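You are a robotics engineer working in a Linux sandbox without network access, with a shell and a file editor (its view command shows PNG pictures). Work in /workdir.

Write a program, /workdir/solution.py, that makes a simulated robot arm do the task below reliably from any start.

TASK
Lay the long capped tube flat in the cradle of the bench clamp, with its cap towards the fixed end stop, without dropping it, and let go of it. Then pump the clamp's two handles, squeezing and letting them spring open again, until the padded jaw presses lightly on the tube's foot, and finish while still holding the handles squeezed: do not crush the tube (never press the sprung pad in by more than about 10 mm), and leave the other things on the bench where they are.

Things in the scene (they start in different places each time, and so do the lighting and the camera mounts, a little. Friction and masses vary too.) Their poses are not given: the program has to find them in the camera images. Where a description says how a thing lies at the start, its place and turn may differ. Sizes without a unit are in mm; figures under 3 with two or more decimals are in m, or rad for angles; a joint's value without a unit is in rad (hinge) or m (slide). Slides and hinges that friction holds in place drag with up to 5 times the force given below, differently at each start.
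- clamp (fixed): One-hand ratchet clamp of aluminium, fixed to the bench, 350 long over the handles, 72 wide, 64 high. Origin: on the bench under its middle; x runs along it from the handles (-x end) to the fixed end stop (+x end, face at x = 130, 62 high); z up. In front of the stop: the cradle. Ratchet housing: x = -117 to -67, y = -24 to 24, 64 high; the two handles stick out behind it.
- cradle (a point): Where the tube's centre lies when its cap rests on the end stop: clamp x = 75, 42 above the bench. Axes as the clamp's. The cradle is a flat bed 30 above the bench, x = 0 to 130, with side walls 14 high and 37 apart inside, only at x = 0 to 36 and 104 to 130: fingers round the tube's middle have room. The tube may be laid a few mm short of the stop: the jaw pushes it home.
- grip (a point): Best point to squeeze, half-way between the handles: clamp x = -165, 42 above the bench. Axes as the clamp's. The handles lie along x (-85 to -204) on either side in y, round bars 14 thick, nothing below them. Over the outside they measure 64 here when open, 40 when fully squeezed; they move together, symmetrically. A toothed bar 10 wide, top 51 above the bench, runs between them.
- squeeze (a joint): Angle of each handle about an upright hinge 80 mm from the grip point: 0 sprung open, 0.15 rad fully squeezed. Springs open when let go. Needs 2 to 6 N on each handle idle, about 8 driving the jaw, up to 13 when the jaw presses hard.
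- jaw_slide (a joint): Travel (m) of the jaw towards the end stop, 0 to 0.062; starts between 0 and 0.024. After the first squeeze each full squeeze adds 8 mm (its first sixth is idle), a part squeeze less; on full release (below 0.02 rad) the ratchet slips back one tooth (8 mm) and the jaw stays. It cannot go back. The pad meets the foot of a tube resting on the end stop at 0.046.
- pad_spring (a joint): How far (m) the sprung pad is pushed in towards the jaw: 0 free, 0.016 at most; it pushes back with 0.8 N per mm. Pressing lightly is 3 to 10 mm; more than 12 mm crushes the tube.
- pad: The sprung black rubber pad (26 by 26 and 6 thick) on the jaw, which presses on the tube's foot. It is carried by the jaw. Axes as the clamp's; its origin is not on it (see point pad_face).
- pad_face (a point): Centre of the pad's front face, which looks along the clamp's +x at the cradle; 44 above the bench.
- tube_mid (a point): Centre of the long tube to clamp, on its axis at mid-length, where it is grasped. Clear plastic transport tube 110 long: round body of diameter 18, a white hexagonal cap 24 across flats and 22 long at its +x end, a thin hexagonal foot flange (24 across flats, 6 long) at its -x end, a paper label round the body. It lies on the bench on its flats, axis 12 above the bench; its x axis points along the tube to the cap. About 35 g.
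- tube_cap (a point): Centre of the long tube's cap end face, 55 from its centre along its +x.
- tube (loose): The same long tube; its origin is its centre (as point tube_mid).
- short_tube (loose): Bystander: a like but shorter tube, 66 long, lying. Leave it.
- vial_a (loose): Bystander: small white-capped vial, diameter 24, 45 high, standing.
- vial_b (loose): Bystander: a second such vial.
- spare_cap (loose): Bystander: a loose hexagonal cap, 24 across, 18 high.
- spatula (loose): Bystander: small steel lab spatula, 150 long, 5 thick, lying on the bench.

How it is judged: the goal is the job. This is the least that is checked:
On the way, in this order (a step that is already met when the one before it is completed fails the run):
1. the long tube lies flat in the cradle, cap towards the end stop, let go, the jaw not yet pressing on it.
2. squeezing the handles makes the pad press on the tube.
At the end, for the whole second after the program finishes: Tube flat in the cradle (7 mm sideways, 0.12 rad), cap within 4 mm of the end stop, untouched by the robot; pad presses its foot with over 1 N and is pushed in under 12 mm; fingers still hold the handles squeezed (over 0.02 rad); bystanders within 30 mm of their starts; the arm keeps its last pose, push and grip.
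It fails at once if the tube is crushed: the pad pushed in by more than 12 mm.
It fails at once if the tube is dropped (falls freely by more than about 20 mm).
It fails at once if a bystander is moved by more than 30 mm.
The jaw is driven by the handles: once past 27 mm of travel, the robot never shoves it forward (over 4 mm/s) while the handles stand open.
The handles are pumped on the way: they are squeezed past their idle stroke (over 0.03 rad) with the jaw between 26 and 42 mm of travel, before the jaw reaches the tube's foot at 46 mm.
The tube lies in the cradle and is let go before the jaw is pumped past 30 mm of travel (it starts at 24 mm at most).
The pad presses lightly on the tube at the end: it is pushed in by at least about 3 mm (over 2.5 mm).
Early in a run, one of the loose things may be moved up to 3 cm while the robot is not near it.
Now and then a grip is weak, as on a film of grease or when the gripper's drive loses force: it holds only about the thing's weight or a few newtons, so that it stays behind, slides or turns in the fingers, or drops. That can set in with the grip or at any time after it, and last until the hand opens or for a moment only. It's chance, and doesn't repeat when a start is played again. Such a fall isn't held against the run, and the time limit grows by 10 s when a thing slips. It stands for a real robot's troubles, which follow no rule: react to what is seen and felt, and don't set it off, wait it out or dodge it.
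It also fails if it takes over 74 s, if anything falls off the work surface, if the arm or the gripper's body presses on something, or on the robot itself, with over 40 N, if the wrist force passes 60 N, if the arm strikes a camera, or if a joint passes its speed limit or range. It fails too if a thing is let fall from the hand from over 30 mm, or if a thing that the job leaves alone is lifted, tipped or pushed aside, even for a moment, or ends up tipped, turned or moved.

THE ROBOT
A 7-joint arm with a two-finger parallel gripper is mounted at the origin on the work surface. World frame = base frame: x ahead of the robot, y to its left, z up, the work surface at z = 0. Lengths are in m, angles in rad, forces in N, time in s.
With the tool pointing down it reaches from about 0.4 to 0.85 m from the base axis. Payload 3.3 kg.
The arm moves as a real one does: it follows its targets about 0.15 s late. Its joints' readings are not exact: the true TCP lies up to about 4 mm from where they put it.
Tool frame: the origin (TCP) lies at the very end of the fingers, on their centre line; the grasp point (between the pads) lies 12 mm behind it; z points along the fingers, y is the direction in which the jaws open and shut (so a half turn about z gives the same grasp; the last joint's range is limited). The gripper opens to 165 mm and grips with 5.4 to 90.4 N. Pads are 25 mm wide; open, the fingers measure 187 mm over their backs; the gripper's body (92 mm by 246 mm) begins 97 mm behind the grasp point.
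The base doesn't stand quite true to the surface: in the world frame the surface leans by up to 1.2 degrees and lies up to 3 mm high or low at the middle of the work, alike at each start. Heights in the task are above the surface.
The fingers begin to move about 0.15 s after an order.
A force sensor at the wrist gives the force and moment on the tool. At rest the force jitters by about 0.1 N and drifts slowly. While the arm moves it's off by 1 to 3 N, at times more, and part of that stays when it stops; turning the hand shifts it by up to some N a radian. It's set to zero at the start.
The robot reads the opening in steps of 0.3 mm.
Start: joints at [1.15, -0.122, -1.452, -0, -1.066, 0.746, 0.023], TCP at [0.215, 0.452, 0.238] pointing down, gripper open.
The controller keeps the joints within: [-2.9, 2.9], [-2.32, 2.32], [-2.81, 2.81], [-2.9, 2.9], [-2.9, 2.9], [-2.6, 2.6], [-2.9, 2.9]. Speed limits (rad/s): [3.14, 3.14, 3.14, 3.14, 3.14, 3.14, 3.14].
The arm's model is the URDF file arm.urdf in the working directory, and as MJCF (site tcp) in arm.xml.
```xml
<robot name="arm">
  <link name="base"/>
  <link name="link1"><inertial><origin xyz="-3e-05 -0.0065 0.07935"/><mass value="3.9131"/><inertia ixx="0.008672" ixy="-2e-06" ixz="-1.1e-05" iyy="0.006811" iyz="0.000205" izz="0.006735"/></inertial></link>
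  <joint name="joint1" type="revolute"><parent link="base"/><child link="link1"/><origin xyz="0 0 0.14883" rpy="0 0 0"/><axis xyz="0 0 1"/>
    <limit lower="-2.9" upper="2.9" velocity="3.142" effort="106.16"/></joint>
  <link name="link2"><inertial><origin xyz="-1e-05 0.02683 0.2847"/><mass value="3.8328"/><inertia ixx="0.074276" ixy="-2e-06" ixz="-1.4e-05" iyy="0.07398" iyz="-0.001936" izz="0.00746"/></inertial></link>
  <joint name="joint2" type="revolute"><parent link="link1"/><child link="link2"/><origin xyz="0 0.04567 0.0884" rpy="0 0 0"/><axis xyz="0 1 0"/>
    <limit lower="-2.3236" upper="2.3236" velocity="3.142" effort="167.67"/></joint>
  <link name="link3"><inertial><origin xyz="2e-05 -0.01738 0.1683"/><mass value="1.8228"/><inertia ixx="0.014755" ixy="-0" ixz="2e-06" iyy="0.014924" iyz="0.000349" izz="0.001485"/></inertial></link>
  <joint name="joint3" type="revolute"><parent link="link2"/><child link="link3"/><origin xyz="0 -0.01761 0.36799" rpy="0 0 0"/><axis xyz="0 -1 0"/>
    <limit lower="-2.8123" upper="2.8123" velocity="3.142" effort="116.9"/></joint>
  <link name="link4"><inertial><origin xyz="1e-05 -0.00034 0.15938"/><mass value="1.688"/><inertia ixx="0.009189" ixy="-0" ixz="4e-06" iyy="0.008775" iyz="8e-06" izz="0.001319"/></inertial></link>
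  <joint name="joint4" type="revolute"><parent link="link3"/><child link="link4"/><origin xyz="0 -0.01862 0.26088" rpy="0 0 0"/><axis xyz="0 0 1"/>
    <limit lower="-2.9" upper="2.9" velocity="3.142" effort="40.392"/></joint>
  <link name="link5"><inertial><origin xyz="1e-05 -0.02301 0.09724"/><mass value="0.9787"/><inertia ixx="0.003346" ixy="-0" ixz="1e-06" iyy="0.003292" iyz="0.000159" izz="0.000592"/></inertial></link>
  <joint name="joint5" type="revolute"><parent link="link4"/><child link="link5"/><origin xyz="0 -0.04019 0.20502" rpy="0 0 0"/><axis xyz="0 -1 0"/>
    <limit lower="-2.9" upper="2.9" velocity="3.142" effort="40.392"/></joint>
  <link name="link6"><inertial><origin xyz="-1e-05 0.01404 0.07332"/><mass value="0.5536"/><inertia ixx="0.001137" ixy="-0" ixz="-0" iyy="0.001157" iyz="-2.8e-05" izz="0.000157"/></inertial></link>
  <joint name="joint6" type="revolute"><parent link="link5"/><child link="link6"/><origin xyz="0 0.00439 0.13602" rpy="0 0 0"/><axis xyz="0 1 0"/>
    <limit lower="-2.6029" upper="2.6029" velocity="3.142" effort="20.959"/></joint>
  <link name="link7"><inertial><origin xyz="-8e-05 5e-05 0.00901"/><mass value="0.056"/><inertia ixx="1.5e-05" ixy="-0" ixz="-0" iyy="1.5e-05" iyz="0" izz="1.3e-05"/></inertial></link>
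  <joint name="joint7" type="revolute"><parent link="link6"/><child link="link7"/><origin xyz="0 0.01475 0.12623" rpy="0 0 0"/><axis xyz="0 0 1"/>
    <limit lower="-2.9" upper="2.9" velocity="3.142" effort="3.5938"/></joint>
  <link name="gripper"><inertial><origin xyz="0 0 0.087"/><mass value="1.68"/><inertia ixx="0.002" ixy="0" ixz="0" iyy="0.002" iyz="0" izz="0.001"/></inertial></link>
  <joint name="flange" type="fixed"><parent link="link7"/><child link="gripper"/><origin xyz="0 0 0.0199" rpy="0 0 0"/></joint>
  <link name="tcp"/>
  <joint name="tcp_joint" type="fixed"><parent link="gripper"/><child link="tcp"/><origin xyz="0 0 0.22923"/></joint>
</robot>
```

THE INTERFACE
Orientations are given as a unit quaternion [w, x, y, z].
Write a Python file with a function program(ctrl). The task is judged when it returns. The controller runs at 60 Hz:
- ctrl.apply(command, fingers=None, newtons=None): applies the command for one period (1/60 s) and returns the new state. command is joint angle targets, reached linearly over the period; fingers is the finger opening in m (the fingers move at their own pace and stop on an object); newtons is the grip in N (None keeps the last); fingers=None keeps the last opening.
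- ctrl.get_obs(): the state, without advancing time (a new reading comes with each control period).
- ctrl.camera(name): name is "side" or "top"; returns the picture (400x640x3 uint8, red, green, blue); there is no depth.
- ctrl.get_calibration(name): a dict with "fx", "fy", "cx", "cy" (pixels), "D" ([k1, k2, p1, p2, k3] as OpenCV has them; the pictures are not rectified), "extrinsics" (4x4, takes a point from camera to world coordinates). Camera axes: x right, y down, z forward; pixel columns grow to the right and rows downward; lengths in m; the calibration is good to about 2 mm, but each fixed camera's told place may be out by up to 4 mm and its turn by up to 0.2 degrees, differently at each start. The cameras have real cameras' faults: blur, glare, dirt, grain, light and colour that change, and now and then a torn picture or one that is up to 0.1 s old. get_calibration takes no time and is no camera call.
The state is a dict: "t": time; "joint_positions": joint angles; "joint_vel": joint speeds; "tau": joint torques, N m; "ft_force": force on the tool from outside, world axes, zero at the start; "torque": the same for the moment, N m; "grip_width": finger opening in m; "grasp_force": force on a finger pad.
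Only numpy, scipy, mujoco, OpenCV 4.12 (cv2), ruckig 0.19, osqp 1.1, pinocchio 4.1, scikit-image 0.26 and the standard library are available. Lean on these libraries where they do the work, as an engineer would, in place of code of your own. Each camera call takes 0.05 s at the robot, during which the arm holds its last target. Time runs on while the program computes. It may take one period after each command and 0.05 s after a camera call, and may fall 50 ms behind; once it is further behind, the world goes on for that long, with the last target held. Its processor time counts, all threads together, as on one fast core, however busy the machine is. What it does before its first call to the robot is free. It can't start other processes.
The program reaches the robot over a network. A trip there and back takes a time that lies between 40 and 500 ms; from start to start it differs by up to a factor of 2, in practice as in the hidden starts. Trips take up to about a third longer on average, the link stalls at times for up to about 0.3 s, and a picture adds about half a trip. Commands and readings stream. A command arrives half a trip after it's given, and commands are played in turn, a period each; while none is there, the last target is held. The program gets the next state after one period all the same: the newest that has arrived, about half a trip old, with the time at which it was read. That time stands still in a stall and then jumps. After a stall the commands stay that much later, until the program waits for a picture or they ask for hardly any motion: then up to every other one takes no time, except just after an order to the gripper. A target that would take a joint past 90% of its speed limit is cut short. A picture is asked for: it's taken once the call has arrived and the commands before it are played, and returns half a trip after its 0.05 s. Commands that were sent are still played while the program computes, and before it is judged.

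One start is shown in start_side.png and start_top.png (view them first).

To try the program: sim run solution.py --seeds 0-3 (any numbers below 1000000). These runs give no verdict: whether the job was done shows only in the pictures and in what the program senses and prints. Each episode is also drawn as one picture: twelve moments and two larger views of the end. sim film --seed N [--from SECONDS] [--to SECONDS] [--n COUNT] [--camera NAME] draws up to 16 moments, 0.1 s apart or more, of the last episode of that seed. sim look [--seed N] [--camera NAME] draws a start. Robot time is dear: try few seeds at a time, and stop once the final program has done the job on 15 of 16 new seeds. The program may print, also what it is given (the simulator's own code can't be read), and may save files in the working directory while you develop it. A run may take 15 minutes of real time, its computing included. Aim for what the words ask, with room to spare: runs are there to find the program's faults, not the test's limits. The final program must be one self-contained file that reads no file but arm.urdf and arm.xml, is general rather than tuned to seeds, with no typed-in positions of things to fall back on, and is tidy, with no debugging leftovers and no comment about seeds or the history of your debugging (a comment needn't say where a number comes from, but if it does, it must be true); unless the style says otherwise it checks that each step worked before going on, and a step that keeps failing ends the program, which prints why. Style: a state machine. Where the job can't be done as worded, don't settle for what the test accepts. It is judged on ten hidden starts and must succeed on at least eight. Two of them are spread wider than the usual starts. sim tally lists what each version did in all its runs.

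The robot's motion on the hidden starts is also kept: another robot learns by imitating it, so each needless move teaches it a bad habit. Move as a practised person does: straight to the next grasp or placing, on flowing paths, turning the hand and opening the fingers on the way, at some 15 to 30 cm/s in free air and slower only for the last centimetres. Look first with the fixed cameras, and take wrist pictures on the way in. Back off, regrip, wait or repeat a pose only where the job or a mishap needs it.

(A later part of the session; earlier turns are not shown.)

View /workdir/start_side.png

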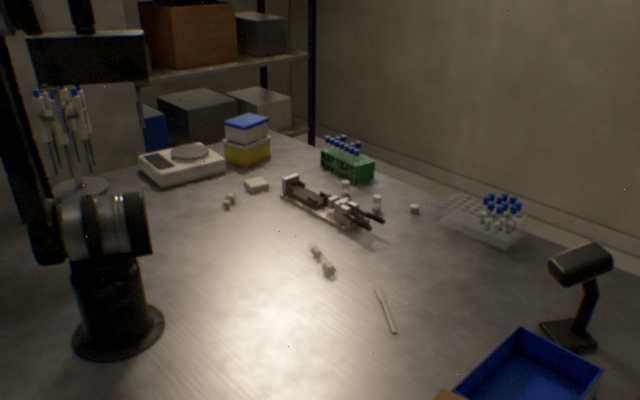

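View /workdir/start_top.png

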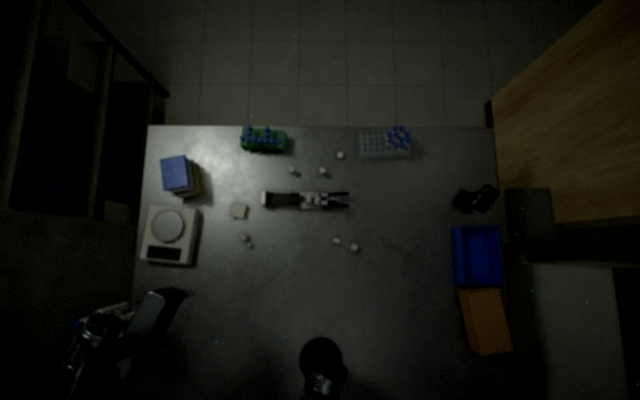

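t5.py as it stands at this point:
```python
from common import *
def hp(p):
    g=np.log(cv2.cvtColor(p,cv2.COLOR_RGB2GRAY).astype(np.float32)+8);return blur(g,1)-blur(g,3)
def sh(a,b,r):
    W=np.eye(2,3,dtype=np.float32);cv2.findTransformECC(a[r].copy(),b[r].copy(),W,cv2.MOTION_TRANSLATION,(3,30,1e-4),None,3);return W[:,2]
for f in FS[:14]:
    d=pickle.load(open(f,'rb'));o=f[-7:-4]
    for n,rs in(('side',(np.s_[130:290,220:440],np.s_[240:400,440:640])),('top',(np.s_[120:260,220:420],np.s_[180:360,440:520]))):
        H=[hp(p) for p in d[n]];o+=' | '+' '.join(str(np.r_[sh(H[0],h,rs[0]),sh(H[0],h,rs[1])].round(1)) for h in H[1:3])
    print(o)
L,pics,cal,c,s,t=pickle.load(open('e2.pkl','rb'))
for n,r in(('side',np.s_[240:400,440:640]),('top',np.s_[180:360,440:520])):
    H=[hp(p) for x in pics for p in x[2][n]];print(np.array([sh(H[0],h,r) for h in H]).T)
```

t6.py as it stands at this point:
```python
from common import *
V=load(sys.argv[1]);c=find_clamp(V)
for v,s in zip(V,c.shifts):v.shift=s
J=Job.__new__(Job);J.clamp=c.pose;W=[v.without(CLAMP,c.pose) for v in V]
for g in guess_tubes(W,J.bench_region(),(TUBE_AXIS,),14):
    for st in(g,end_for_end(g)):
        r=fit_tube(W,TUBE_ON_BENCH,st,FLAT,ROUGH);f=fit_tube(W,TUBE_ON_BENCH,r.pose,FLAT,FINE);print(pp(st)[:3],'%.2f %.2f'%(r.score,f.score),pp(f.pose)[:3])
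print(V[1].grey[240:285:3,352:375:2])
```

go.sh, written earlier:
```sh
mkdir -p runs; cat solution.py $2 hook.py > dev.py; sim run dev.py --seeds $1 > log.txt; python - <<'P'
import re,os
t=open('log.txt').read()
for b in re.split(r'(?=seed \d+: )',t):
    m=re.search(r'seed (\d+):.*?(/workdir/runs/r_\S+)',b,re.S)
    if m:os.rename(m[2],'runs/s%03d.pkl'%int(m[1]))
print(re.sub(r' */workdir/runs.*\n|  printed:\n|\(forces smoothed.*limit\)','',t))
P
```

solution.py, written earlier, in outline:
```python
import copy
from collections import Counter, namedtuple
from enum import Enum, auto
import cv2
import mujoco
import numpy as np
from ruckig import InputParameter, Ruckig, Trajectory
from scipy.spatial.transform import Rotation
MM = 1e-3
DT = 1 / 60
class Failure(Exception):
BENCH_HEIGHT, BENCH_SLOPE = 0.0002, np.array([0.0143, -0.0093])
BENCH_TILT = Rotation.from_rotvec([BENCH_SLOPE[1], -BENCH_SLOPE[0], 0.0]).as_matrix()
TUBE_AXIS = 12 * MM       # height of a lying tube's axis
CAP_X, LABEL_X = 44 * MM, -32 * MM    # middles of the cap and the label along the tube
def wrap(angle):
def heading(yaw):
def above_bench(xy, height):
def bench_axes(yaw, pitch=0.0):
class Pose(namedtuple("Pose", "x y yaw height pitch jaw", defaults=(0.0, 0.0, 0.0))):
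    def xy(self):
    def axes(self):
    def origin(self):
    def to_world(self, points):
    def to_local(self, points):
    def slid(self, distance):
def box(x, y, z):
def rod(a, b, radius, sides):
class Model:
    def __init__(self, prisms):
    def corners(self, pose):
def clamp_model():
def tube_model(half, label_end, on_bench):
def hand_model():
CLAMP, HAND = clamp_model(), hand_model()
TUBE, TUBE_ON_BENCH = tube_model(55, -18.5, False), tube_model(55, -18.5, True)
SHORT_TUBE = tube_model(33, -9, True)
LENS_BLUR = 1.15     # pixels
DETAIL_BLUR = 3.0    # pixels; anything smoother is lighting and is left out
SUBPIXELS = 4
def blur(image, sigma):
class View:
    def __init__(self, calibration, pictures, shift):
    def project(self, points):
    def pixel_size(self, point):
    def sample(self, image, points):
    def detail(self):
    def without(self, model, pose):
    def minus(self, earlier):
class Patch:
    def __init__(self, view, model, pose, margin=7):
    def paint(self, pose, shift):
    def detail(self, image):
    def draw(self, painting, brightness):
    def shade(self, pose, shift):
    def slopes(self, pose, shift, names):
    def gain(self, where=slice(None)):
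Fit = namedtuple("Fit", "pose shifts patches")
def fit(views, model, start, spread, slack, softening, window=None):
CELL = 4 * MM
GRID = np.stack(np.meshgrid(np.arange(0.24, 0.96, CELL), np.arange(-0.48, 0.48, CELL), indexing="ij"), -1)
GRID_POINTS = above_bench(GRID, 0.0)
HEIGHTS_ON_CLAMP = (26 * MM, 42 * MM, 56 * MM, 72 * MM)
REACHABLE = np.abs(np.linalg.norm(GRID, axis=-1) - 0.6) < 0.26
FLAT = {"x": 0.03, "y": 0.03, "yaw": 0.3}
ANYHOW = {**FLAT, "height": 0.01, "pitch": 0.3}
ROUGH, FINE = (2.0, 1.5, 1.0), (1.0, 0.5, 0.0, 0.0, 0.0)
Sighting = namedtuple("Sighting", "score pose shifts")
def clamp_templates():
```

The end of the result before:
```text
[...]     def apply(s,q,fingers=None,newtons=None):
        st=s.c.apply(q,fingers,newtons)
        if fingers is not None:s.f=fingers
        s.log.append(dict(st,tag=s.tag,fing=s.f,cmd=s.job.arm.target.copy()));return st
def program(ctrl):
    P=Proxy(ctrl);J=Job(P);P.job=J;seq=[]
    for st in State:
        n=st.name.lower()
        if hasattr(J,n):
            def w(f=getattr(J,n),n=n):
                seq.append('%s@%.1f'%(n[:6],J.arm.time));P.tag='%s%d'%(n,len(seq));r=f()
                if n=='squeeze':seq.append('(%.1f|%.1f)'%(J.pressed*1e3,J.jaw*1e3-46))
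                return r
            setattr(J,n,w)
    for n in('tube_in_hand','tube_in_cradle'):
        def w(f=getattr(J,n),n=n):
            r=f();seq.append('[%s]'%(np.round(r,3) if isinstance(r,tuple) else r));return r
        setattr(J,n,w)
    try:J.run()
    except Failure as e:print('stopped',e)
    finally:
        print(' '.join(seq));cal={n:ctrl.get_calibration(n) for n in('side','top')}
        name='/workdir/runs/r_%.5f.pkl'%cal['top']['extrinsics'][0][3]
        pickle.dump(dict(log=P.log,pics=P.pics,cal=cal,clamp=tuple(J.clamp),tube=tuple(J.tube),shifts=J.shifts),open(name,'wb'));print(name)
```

```bash
cd /workdir && sim film --seed 1003 --from 0.2 --to 9 --n 16 --camera top; bash go.sh 1003; python - <<'P'
import pickle,numpy as np,cv2
d=pickle.load(open('/workdir/runs/s1003.pkl','rb'))
for s in d['log']:
    if s['tag'].startswith('grip'):print(s['tag'],'%.2f w%.1f g%.1f'%(s['t'],s['grip_width']*1e3,s['grasp_force']),np.round(s['ft_force'],1),np.round(s['cmd'],4))
print([(p[0],p[1]) for p in d['pics']], d['tube'],d['clamp'])
P
```

```text
picture: /workdir/pics/part_2_1003.png
seed 1003: ran (31.25 s, 2.3 s of it while the program computed)
  peaks : {'wrist_N': 8.55, 'joint_speed': 0.38}
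    5.5 s: the fingers missed the tube's body
    done: after 5 strokes the pad is pushed in by 7.2 mm
    survey@0.0 approa@0.0 look_n@3.3 descen@3.3 grip@4.8 search@5.5 descen@11.8 grip@13.1 carry@13.4 [[ 0.002 -0.033]] lay@15.4 take_h@17.8 [True] squeez@20.5 (0.0|-24.7) releas@21.9 squeez@22.3 (0.0|-16.8) releas@23.6 squeez@24.0 (0.0|-8.8) releas@25.3 squeez@25.7 (0.0|-0.8) releas@27.1 squeez@27.6 (7.2|7.2) confir@29.1 [True]
seed 1003 drawn, picture: /workdir/pics/film_61_1003.png
1 run

grip5 4.79 w40.0 g0.6 [-0.5 -1.1  0.5] [ 4.9520e-01  4.6930e-01 -2.2000e-03  3.0611e+00]
grip5 4.80 w40.0 g0.6 [-0.3 -1.3  0.6] [ 4.9520e-01  4.6930e-01 -2.2000e-03  3.0611e+00]
grip5 4.83 w40.0 g0.8 [-0.3 -1.7  1.1] [ 4.9520e-01  4.6930e-01 -2.2000e-03  3.0611e+00]
grip5 4.85 w40.0 g0.8 [-0.3 -2.   1.1] [ 4.9520e-01  4.6930e-01 -2.2000e-03  3.0611e+00]
grip5 4.86 w40.0 g0.8 [-0.4 -2.   1.1] [ 4.9520e-01  4.6930e-01 -2.2000e-03  3.0611e+00]
grip5 4.88 w40.0 g0.9 [-0.6 -2.1  1.4] [ 4.9520e-01  4.6930e-01 -2.2000e-03  3.0611e+00]
grip5 4.89 w40.0 g0.9 [-0.5 -2.1  1.4] [ 4.9520e-01  4.6930e-01 -2.2000e-03  3.0611e+00]
grip5 4.91 w40.0 g1.0 [-0.6 -2.   1.4] [ 4.9520e-01  4.6930e-01 -2.2000e-03  3.0611e+00]
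grip5 4.93 w40.0 g1.0 [-0.8 -2.1  1.6] [ 4.9520e-01  4.6930e-01 -2.2000e-03  3.0611e+00]
grip5 4.94 w40.0 g1.0 [-0.9 -2.1  1.7] [ 4.9520e-01  4.6930e-01 -2.2000e-03  3.0611e+00]
grip5 4.96 w40.0 g1.1 [-0.9 -2.2  1.8] [ 4.9520e-01  4.6930e-01 -2.2000e-03  3.0611e+00]
grip5 4.97 w40.0 g1.1 [-1.1 -2.2  1.9] [ 4.9520e-01  4.6930e-01 -2.2000e-03  3.0611e+00]
grip5 4.99 w40.0 g1.1 [-0.9 -2.5  2.2] [ 4.9520e-01  4.6930e-01 -2.2000e-03  3.0611e+00]
grip5 5.01 w39.1 g0.0 [-1.1 -0.8  0.7] [ 4.9520e-01  4.6930e-01 -2.2000e-03  3.0611e+00]
grip5 5.03 w35.6 g0.0 [-0.8  0.3  0.5] [ 4.9520e-01  4.6930e-01 -2.2000e-03  3.0611e+00]
grip5 5.04 w34.1 g0.0 [-0.6  0.3  0.4] [ 4.9520e-01  4.6930e-01 -2.2000e-03  3.0611e+00]
grip5 5.06 w31.0 g0.0 [0.2 0.4 0.5] [ 4.9520e-01  4.6930e-01 -2.2000e-03  3.0611e+00]
grip5 5.08 w25.4 g0.0 [ 0.9 -0.4  0.2] [ 4.9520e-01  4.6930e-01 -2.2000e-03  3.0611e+00]
grip5 5.09 w23.6 g0.0 [0.9 0.1 0.4] [ 4.9520e-01  4.6930e-01 -2.2000e-03  3.0611e+00]
grip5 5.12 w17.7 g0.0 [ 0.3 -0.1  0.3] [ 4.9520e-01  4.6930e-01 -2.2000e-03  3.0611e+00]
grip5 5.12 w15.5 g0.0 [-0.   0.   0.2] [ 4.9520e-01  4.6930e-01 -2.2000e-03  3.0611e+00]
grip5 5.15 w9.6 g0.0 [ 0.1 -0.4 -0.1] [ 4.9520e-01  4.6930e-01 -2.2000e-03  3.0611e+00]
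grip5 5.16 w8.1 g0.0 [ 0.1 -0.5  0.2] [ 4.9520e-01  4.6930e-01 -2.2000e-03  3.0611e+00]
grip5 5.17 w5.6 g0.0 [ 0.2 -0.5  0.3] [ 4.9520e-01  4.6930e-01 -2.2000e-03  3.0611e+00]
grip5 5.19 w4.0 g0.0 [ 0.  -0.5  0.3] [ 4.9520e-01  4.6930e-01 -2.2000e-03  3.0611e+00]
grip5 5.21 w2.8 g0.0 [-0.3 -0.3  0.3] [ 4.9520e-01  4.6930e-01 -2.2000e-03  3.0611e+00]
grip5 5.22 w2.5 g0.0 [-0.3 -0.3  0.2] [ 4.9520e-01  4.6930e-01 -2.2000e-03  3.0611e+00]
grip5 5.23 w1.6 g0.0 [-0.  -0.4  0.3] [ 4.9520e-01  4.6930e-01 -2.2000e-03  3.0611e+00]
grip5 5.26 w0.9 g0.0 [ 0.  -0.1 -0.1] [ 4.9520e-01  4.6930e-01 -2.2000e-03  3.0611e+00]
grip5 5.27 w0.9 g0.0 [-0.  -0.  -0.1] [ 4.9520e-01  4.6930e-01 -2.2000e-03  3.0611e+00]
grip5 5.29 w0.6 g0.0 [-0.6  0.4 -0.1] [ 4.9520e-01  4.6930e-01 -2.2000e-03  3.0611e+00]
grip5 5.31 w0.6 g0.0 [-0.4  0.1 -0.2] [ 4.9520e-01  4.6930e-01 -2.2000e-03  3.0611e+00]
grip5 5.33 w0.6 g0.0 [-0.  -0.  -0.2] [ 4.9520e-01  4.6930e-01 -2.2000e-03  3.0611e+00]
grip5 5.34 w0.6 g0.0 [ 0.   0.1 -0.5] [ 4.9520e-01  4.6930e-01 -2.2000e-03  3.0611e+00]
grip5 5.36 w0.6 g0.0 [ 0.2 -0.1 -0.2] [ 4.9520e-01  4.6930e-01 -2.2000e-03  3.0611e+00]
grip5 5.38 w0.6 g0.0 [-0.6 -0.9  0.1] [ 4.9520e-01  4.6930e-01 -2.2000e-03  3.0611e+00]
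grip5 5.40 w2.5 g0.0 [ 0.  -0.3  0.2] [ 4.9520e-01  4.6930e-01 -2.2000e-03  3.0611e+00]
grip5 5.41 w3.4 g0.0 [ 0.1 -0.3 -0. ] [ 4.9520e-01  4.6930e-01 -2.2000e-03  3.0611e+00]
grip5 5.42 w6.2 g0.0 [ 0.3 -0.3  0.2] [ 4.9520e-01  4.6930e-01 -2.2000e-03  3.0611e+00]
grip5 5.45 w11.2 g0.0 [-0.1 -0.5  0.4] [ 4.9520e-01  4.6930e-01 -2.2000e-03  3.0611e+00]
grip5 5.46 w13.0 g0.0 [ 0.1 -0.5  0.3] [ 4.9520e-01  4.6930e-01 -2.2000e-03  3.0611e+00]
grip5 5.47 w14.9 g0.0 [ 0.1 -0.3  0.3] [ 4.9520e-01  4.6930e-01 -2.2000e-03  3.0611e+00]
grip5 5.48 w18.9 g0.0 [ 0.1 -0.4  0.3] [ 4.9520e-01  4.6930e-01 -2.2000e-03  3.0611e+00]
grip5 5.51 w25.1 g0.0 [ 0.2 -0.4  0.3] [ 4.9520e-01  4.6930e-01 -2.2000e-03  3.0611e+00]
grip5 5.53 w29.1 g0.0 [-0.1 -0.6  0.4] [ 4.9520e-01  4.6930e-01 -2.2000e-03  3.0611e+00]
grip8 13.10 w40.0 g0.0 [ 0.1 -0.2 -0.2] [5.1210e-01 1.4100e-02 2.3000e-03 4.2762e+00]
grip8 13.12 w40.0 g0.0 [-0.1 -0.2 -0.5] [5.1210e-01 1.4100e-02 2.3000e-03 4.2762e+00]
grip8 13.12 w40.0 g0.0 [-0.2 -0.1 -0.2] [5.1210e-01 1.4100e-02 2.3000e-03 4.2762e+00]
grip8 13.14 w40.0 g0.0 [ 0.   0.  -0.1] [5.1210e-01 1.4100e-02 2.3000e-03 4.2762e+00]
grip8 13.16 w40.0 g0.0 [-0.1  0.   0. ] [5.1210e-01 1.4100e-02 2.3000e-03 4.2762e+00]
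grip8 13.18 w40.0 g0.0 [0.  0.1 0. ] [5.1210e-01 1.4100e-02 2.3000e-03 4.2762e+00]
grip8 13.19 w40.0 g0.0 [-0.1  0.3  0.2] [5.1210e-01 1.4100e-02 2.3000e-03 4.2762e+00]
grip8 13.21 w40.0 g0.0 [-0.   0.3  0.2] [5.1210e-01 1.4100e-02 2.3000e-03 4.2762e+00]
grip8 13.23 w40.0 g0.0 [-0.   0.2  0.1] [5.1210e-01 1.4100e-02 2.3000e-03 4.2762e+00]
grip8 13.24 w40.0 g0.0 [-0.   0.2 -0.1] [5.1210e-01 1.4100e-02 2.3000e-03 4.2762e+00]
grip8 13.26 w40.0 g0.0 [-0.2  0.2  0.1] [5.1210e-01 1.4100e-02 2.3000e-03 4.2762e+00]
grip8 13.27 w40.0 g0.0 [-0.3  0.2  0.2] [5.1210e-01 1.4100e-02 2.3000e-03 4.2762e+00]
grip8 13.30 w40.0 g0.0 [-0.3  0.2  0.2] [5.1210e-01 1.4100e-02 2.3000e-03 4.2762e+00]
grip8 13.32 w39.1 g0.0 [-0.4  0.2  0.4] [5.1210e-01 1.4100e-02 2.3000e-03 4.2762e+00]
grip8 13.32 w38.1 g0.0 [-0.4  0.3  0.2] [5.1210e-01 1.4100e-02 2.3000e-03 4.2762e+00]
grip8 13.35 w34.1 g0.0 [-0.4  0.2  0.2] [5.1210e-01 1.4100e-02 2.3000e-03 4.2762e+00]
grip8 13.36 w32.6 g0.0 [-0.2  0.2  0.2] [5.1210e-01 1.4100e-02 2.3000e-03 4.2762e+00]
grip8 13.38 w29.1 g0.0 [-0.4  0.3  0.1] [5.1210e-01 1.4100e-02 2.3000e-03 4.2762e+00]
grip8 13.39 w25.4 g0.0 [-0.3  0.2  0.1] [5.1210e-01 1.4100e-02 2.3000e-03 4.2762e+00]
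grip8 13.41 w21.7 g0.4 [-0.6  0.1  0.3] [5.1210e-01 1.4100e-02 2.3000e-03 4.2762e+00]
grip8 13.43 w17.7 g8.3 [ 0.5 -0.4 -0.2] [5.1210e-01 1.4100e-02 2.3000e-03 4.2762e+00]
grip8 13.45 w17.7 g14.0 [-0.2  0.2  0.2] [5.1210e-01 1.4100e-02 2.3000e-03 4.2762e+00]
[('survey1', 'side'), ('survey1', 'top'), ('survey1', 'side'), ('survey1', 'top'), ('look_nearby3', 'side'), ('search6', 'side'), ('search6', 'top'), ('search6', 'side'), ('search6', 'top'), ('carry9', 'side'), ('take_handles12', 'side'), ('take_handles12', 'top'), ('confirm28', 'side'), ('confirm28', 'top')] (np.float64(0.5121308434341882), np.float64(0.014082853427215), np.float64(1.1346468312789364), np.float64(0.012), 0.0, 0.0) (np.float64(0.6382406875317433), np.float64(0.09851726233102971), np.float64(1.6366613464619366), 0.0, 0.0, np.float64(0.018238580166065888))
```

```bash
cd /workdir && cat common.py t4.py; cat > t5.py <<'P'
import pickle,numpy as np,cv2,sys
from solution import *
d=pickle.load(open('/workdir/runs/s%03d.pkl'%int(sys.argv[1]),'rb'))
pics=d['pics'][:4]
views=[View(d['cal'][n],[p[2] for p in pics if p[1]==n],np.zeros(2)) for n in('side','top')]
c=find_clamp(views)
for v,s in zip(views,c.shifts):v.shift=s
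J=Job.__new__(Job);J.clamp=c.pose
f=J.find_on_bench(views);print(c,f)
vs=[v.without(CLAMP,c.pose) for v in views]
true=Pose(*d['tube'])
print('true',fit_tube(vs,TUBE_ON_BENCH,true,FLAT,FINE))
for v in vs:
    print(fit_tube([v],TUBE_ON_BENCH,true,FLAT,FINE).score,fit_tube([v],TUBE_ON_BENCH,f.pose,FLAT,FINE).score)
for g in guess_tubes(vs,J.bench_region(),(TUBE_AXIS,)):
    print(np.round(g[:3],3),[round(float(fit_tube(vs,TUBE_ON_BENCH,s,FLAT,ROUGH).score),2) for s in(g,end_for_end(g))])
out=[]
for v,p in zip(views,pics):
    im=cv2.resize(p[2][...,::-1],None,fx=2,fy=2,interpolation=cv2.INTER_CUBIC)
    for q,col in((f.pose,(0,0,255)),(true,(0,255,0))):
        cv2.circle(im,tuple((v.project(q.origin)*2).astype(int).tolist()),60,col,1)
    out.append(im)
cv2.imwrite('v.png',np.vstack(out))
P
python t5.py 1003
```

View /workdir/v.png

```text
import os
os.environ['OMP_NUM_THREADS']=os.environ['OPENBLAS_NUM_THREADS']='1'
import pickle,glob,time,cv2,numpy as np,sys
import solution as S
from solution import *
from multiprocessing import Pool
np.set_printoptions(precision=2,suppress=True,linewidth=190)
FS=sorted(glob.glob('data/s*.pkl'))
def load(f,sl=slice(0,2)):
    d=pickle.load(open(f,'rb'))
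    return [View(d['cal'][n],d[n][sl],np.zeros(2)) for n in('side','top')]
def show(P,z=5):
    T=[]
    for p in P:
        a=np.zeros(p.used.shape);a[p.used]=p.target;b=a*0;b[p.used]=p.target-p.residual
        s=110/np.percentile(abs(p.target),99)
        T.append(cv2.resize((128+s*np.hstack([a,b,a-b])).clip(0,255).astype(np.uint8),None,fx=z,fy=z,interpolation=cv2.INTER_CUBIC))
    return T
def stack(T,cols=1):
    h=max(t.shape[0] for t in T);w=max(t.shape[1] for t in T)
    T=[cv2.copyMakeBorder(t,0,h-t.shape[0],0,w-t.shape[1],0) for t in T]
    while len(T)%cols:T.append(T[0]*0)
    return np.vstack([np.hstack(T[i:i+cols]) for i in range(0,len(T),cols)])
def pp(p):return np.array(p)*[1e3,1e3,57.3,1e3,57.3,1e3]
from common import *
def job(f):
    o=[]
    for sl in(slice(0,2),slice(2,3)):
        V=load(f,sl);t=time.time();c=find_clamp(V);t1=time.time()
        for v,s in zip(V,c.shifts):v.shift=s
        J=Job.__new__(Job);J.clamp=c.pose;b=J.find_on_bench(V);t2=time.time();o.append((c,b,V,t1-t,t2-t1))
    c,b,V,t1,t2=o[0];W=[v.without(CLAMP,c.pose) for v in V]
    fl=max(fit_tube(W,TUBE_ON_BENCH,end_for_end(b.pose).slid(d),FLAT,FINE).score for d in(-.004,0,.004))
    ot=find_tube(W,J.bench_region()*(np.linalg.norm(GRID-b.pose.xy,axis=-1)>.04))
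    d=lambda a,b:np.r_[(a.xy-b.xy)*1e3,wrap(a.yaw-b.yaw)*57.3].round(1)
    P=fit(W,TUBE_ON_BENCH,b.pose,FLAT,.0015,FINE).patches
    return '%s C %.2f %s rep %s sh %s | T %.2f fl %.2f ot %.2f %s rep %s sh %s %.2f %.2f'%(f[-7:-4],c.score,pp(c.pose)[[0,1,2,5]].round(1),d(c.pose,o[1][0].pose),c.shifts.ravel().round(1),b.score,fl,ot.score,pp(b.pose)[:3].round(),d(b.pose,o[1][1].pose),b.shifts.ravel().round(1),t1,t2),show(P,3)
fs=sys.argv[1:] or FS
with Pool(4) as p:R=p.map(job,fs)
for r in R:print(r[0])
cv2.imwrite('v.png',stack(sum([r[1] for r in R],[]),4))
Sighting(score=np.float64(1.1850500993906303), pose=Pose(x=np.float64(0.6382406875317435), y=np.float64(0.09851726233102968), yaw=np.float64(1.6366613464619366), height=0.0, pitch=0.0, jaw=np.float64(0.018238580166065888)), shifts=array([[-0.52021691, -0.13823561],
       [ 0.27441597, -0.2286104 ]])) Sighting(score=np.float64(0.5208097240478906), pose=Pose(x=np.float64(0.49517870294342314), y=np.float64(0.4693190755796301), yaw=np.float64(6.202715526197167), height=np.float64(0.012), pitch=-0.0, jaw=0.0), shifts=array([[-0.43526121, -1.15551336],
       [ 0.41791495,  0.00142468]]))
true Sighting(score=np.float64(0.1208834412821857), pose=Pose(x=np.float64(0.5013133072392728), y=np.float64(0.014553768051343872), yaw=np.float64(1.060775736222989), height=np.float64(0.012), pitch=0.0, jaw=0.0), shifts=array([[ 0.01561066, -0.55187349],
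       [ 0.12667863,  0.14032946]]))
0.07344346329691778 0.6645004879377007
0.1693617412098825 0.3699815096441787
[0.502 0.039 1.152] [0.48, 0.32]
[0.51  0.463 3.037] [0.48, 0.52]
[0.513 0.043 1.047] [0.48, 0.24]
[0.6   0.404 0.733] [0.19, 0.15]
[0.812 0.122 1.571] [0.24, 0.24]
[0.792 0.102 1.571] [0.11, 0.21]
[0.501 0.043 1.047] [0.48, 0.32]
[0.76  0.07  1.571] [0.19, 0.19]
```

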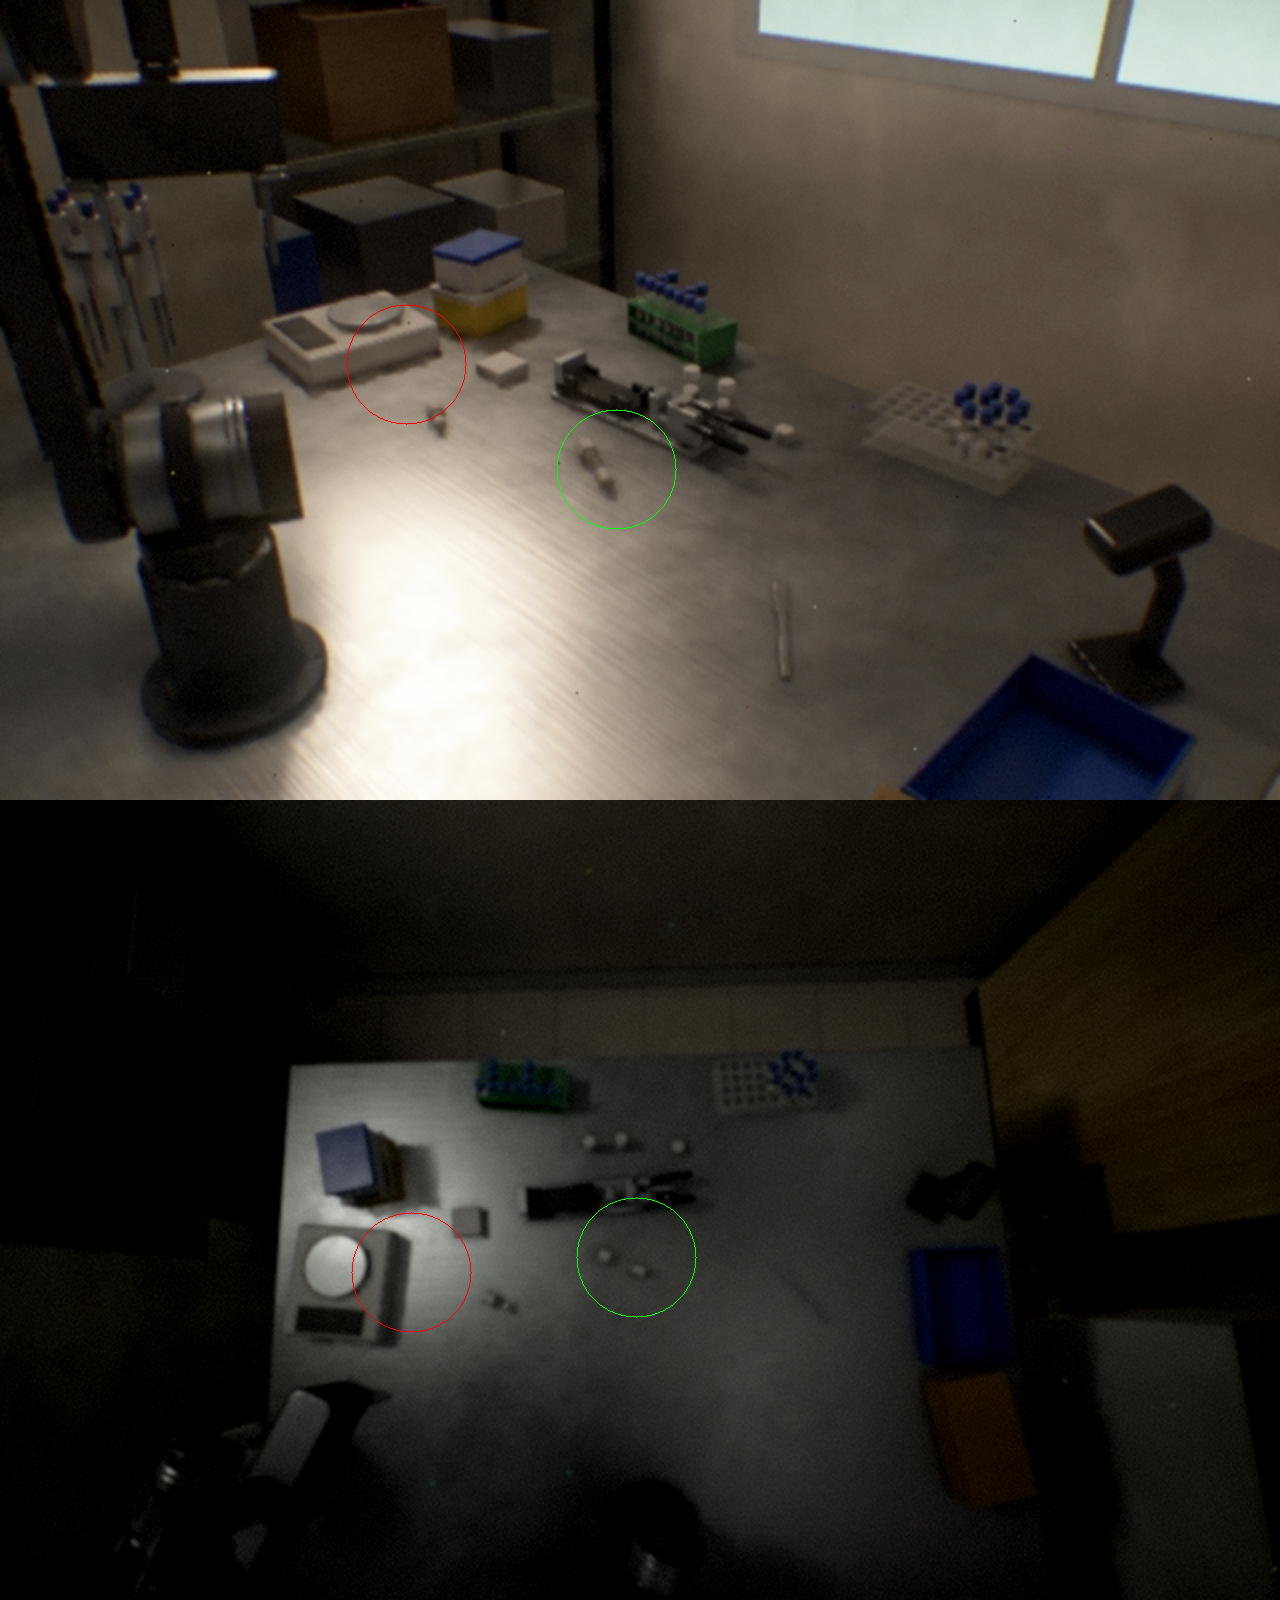

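```bash
cd /workdir && ls data runs | tr '\n' ' '; ls *.py; cat ed.py; cat grab.py 2>/dev/null | head -30; cat > t6.py <<'P'
from common import *
BAR=Model([(rod((-120,0,0),(120,0,0),11,10),"bar",1,"bar"),(box((-120,120),(-15,15),(-12.2,-12)),"shadow",0,None)])
def loadrun(f):
    d=pickle.load(open(f,'rb'))
    if 'pics' not in d:return load(f)
    return [View(d['cal'][n],[p[2] for p in d['pics'][:4] if p[1]==n],np.zeros(2)) for n in('side','top')]
def job(f):
    V=loadrun(f);c=find_clamp(V)
    for v,s in zip(V,c.shifts):v.shift=s
    J=Job.__new__(Job);J.clamp=c.pose;W=[v.without(CLAMP,c.pose) for v in V]
    b=J.find_on_bench(V);ot=find_tube(W,J.bench_region()*(np.linalg.norm(GRID-b.pose.xy,axis=-1)>.06))
    def g(m,p):return sum(q.gain() for q in fit(W,m,p,FLAT,.0015,(2.,1.,0.),(TUBE_ON_BENCH,p)).patches)
    o=f[-9:-4]
    for s in(b,ot):
        if s.pose is not None:o+=' | %.2f %s loc %s tube %.2f bar %.2f'%(s.score,pp(s.pose)[:2].round(),(c.pose.to_local(s.pose.origin)[:2]*1e3).round(),g(TUBE_ON_BENCH,s.pose),g(BAR,s.pose))
    return o
if __name__=='__main__':
  with Pool(4) as p:print('\n'.join(p.map(job,FS+['runs/s1003.pkl'])))
P
python t6.py
```

```text
data: s00.pkl s01.pkl s02.pkl s03.pkl s04.pkl s05.pkl s06.pkl s07.pkl s08.pkl s09.pkl s10.pkl s11.pkl s12.pkl s13.pkl s14.pkl s15.pkl s16.pkl s17.pkl s18.pkl s19.pkl s20.pkl s21.pkl s22.pkl s23.pkl  runs: s000.pkl s001.pkl s002.pkl s003.pkl s004.pkl s005.pkl s006.pkl s007.pkl s008.pkl s009.pkl s010.pkl s011.pkl s012.pkl s013.pkl s014.pkl s015.pkl s017.pkl s019.pkl s020.pkl s022.pkl s1003.pkl a2.py
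a3.py
a4.py
a5.py
a6.py
a7.py
a8.py
armlib.py
common.py
dev.py
e1.py
e2.py
ed.py
grab.py
hook.py
injA.py
injB.py
injD.py
injE.py
keep.py
mont.py
opt.py
plot.py
solution.py
t1.py
t2.py
t3.py
t4.py
t5.py
t6.py
t7.py
t8.py
t9.py
view.py
vis.py
x.py
s=open('solution.py').read()
def rep(a,b):
    global s
    assert s.count(a)==1,(s.count(a),a);s=s.replace(a,b)
def between(a,b,new):
    global s
    i=s.index(a);j=s.index(b,i);s=s[:i]+new+s[j:]
def save():open('solution.py','w').write(s)
import numpy as np, pickle, glob
def program(ctrl):
    d={'cal':{n:ctrl.get_calibration(n) for n in('side','top')},'side':[],'top':[]}
    for i in range(3):
        for n in('side','top'):
            d[n].append(ctrl.camera(n))
    name='/workdir/data/g_%.5f.pkl'%d['cal']['top']['extrinsics'][0][3]
    pickle.dump(d,open(name,'wb')); print(name,ctrl.get_obs()['t'])
a/s00 | 0.92 [552. 160.] loc [194. 128.] tube 2.05 bar 0.19 | 0.15 [776.  -8.] loc [  72. -124.] tube 0.60 bar -0.00
a/s01 | 0.90 [522. 121.] loc [ 21. 134.] tube 1.82 bar 0.37 | 0.40 [597. 160.] loc [45. 53.] tube 1.14 bar 0.53
a/s02 | 0.70 [476.  65.] loc [  7. 230.] tube 1.41 bar 0.13 | 0.44 [495. 469.] loc [409. 278.] tube 0.89 bar 1.09
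a/s03 | 0.83 [493. -39.] loc [-58. 140.] tube 1.72 bar 0.44 | 0.13 [740. -61.] loc [ -90. -106.] tube 0.61 bar 0.04
a/s04 | 1.05 [499.  18.] loc [ 69. 112.] tube 2.12 bar 0.47 | 0.33 [790.  77.] loc [ 175. -165.] tube 1.12 bar -0.01
a/s05 | 0.93 [426.  90.] loc [-36. 157.] tube 1.87 bar 0.32 | -0.17 [486. 334.] loc [211. 119.] tube 0.24 bar -0.05
a/s06 | 0.56 [544.  37.] loc [-58. 148.] tube 1.16 bar 0.43 | 0.13 [807. -40.] loc [-123. -119.] tube 0.52 bar 0.03
a/s07 | 0.78 [ 508. -158.] loc [-306.   80.] tube 1.62 bar 0.03
a/s08 | 0.92 [491. 107.] loc [116. 163.] tube 1.91 bar 0.22 | 0.14 [793.   8.] loc [ -17. -127.] tube 0.49 bar -0.01
a/s09 | 0.64 [487. 170.] loc [265.  65.] tube 1.08 bar 0.07 | 0.19 [787. 113.] loc [ 178. -228.] tube 0.70 bar 0.06
a/s10 | 0.80 [464. 154.] loc [235. 167.] tube 1.66 bar 0.31 | 0.32 [530. 378.] loc [467. 133.] tube 0.63 bar 0.20
a/s11 | 0.89 [ 419. -162.] loc [-160.  169.] tube 1.28 bar 0.30 | 0.24 [791. -32.] loc [  37. -173.] tube 0.86 bar -0.01
a/s12 | 0.95 [530. 129.] loc [ 47. 127.] tube 1.93 bar 0.23 | 0.35 [746.  -4.] loc [ -58. -104.] tube 1.21 bar 0.42
a/s13 | 0.60 [495.  46.] loc [ 76. 141.] tube 1.23 bar 0.12 | 0.36 [525. 340.] loc [371. 139.] tube 0.80 bar 0.25
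a/s14 | 1.00 [517. 127.] loc [106. 133.] tube 2.00 bar 0.17 | 0.23 [496. 383.] loc [363. 116.] tube 0.52 bar 0.03
a/s15 | 0.81 [540. 143.] loc [121. 120.] tube 1.70 bar 0.14 | 0.24 [753.  -6.] loc [  11. -115.] tube 0.94 bar 0.19
a/s16 | 1.13 [519. 213.] loc [314.  84.] tube 2.32 bar 0.27 | 0.29 [474. 275.] loc [373. 133.] tube 0.63 bar 0.04
a/s17 | 0.88 [472.  34.] loc [ -5. 169.] tube 1.86 bar 0.33 | 0.26 [800.  41.] loc [  19. -158.] tube 1.03 bar 0.27
a/s18 | 0.72 [494. 115.] loc [ 16. 173.] tube 1.48 bar 0.64 | 0.27 [777. 109.] loc [  57. -107.] tube 0.97 bar 0.02
a/s19 | 1.08 [535. 175.] loc [100. 110.] tube 2.23 bar 0.46 | 0.26 [793. -26.] loc [ -54. -180.] tube 0.92 bar 0.01
a/s20 | 0.95 [ 437. -109.] loc [-14. 213.] tube 1.91 bar 0.27 | 0.27 [757. -48.] loc [  45. -108.] tube 0.88 bar 0.02
a/s21 | 0.81 [490. -35.] loc [-58. 150.] tube 1.66 bar 0.09 | 0.26 [555. -90.] loc [-103.   77.] tube 0.85 bar 0.05
a/s22 | 0.52 [469. 137.] loc [ 64. 217.] tube 1.10 bar 0.19 | 0.14 [787. -30.] loc [-124.  -89.] tube 0.49 bar 0.00
a/s23 | 0.86 [450.  35.] loc [ 69. 227.] tube 1.71 bar 0.15 | 0.09 [520. 335.] loc [376. 206.] tube 0.33 bar 0.00
s1003 | 0.52 [495. 469.] loc [379. 118.] tube 1.06 bar 1.25 | 0.50 [499.  39.] loc [-51. 143.] tube 1.12 bar 0.23
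```

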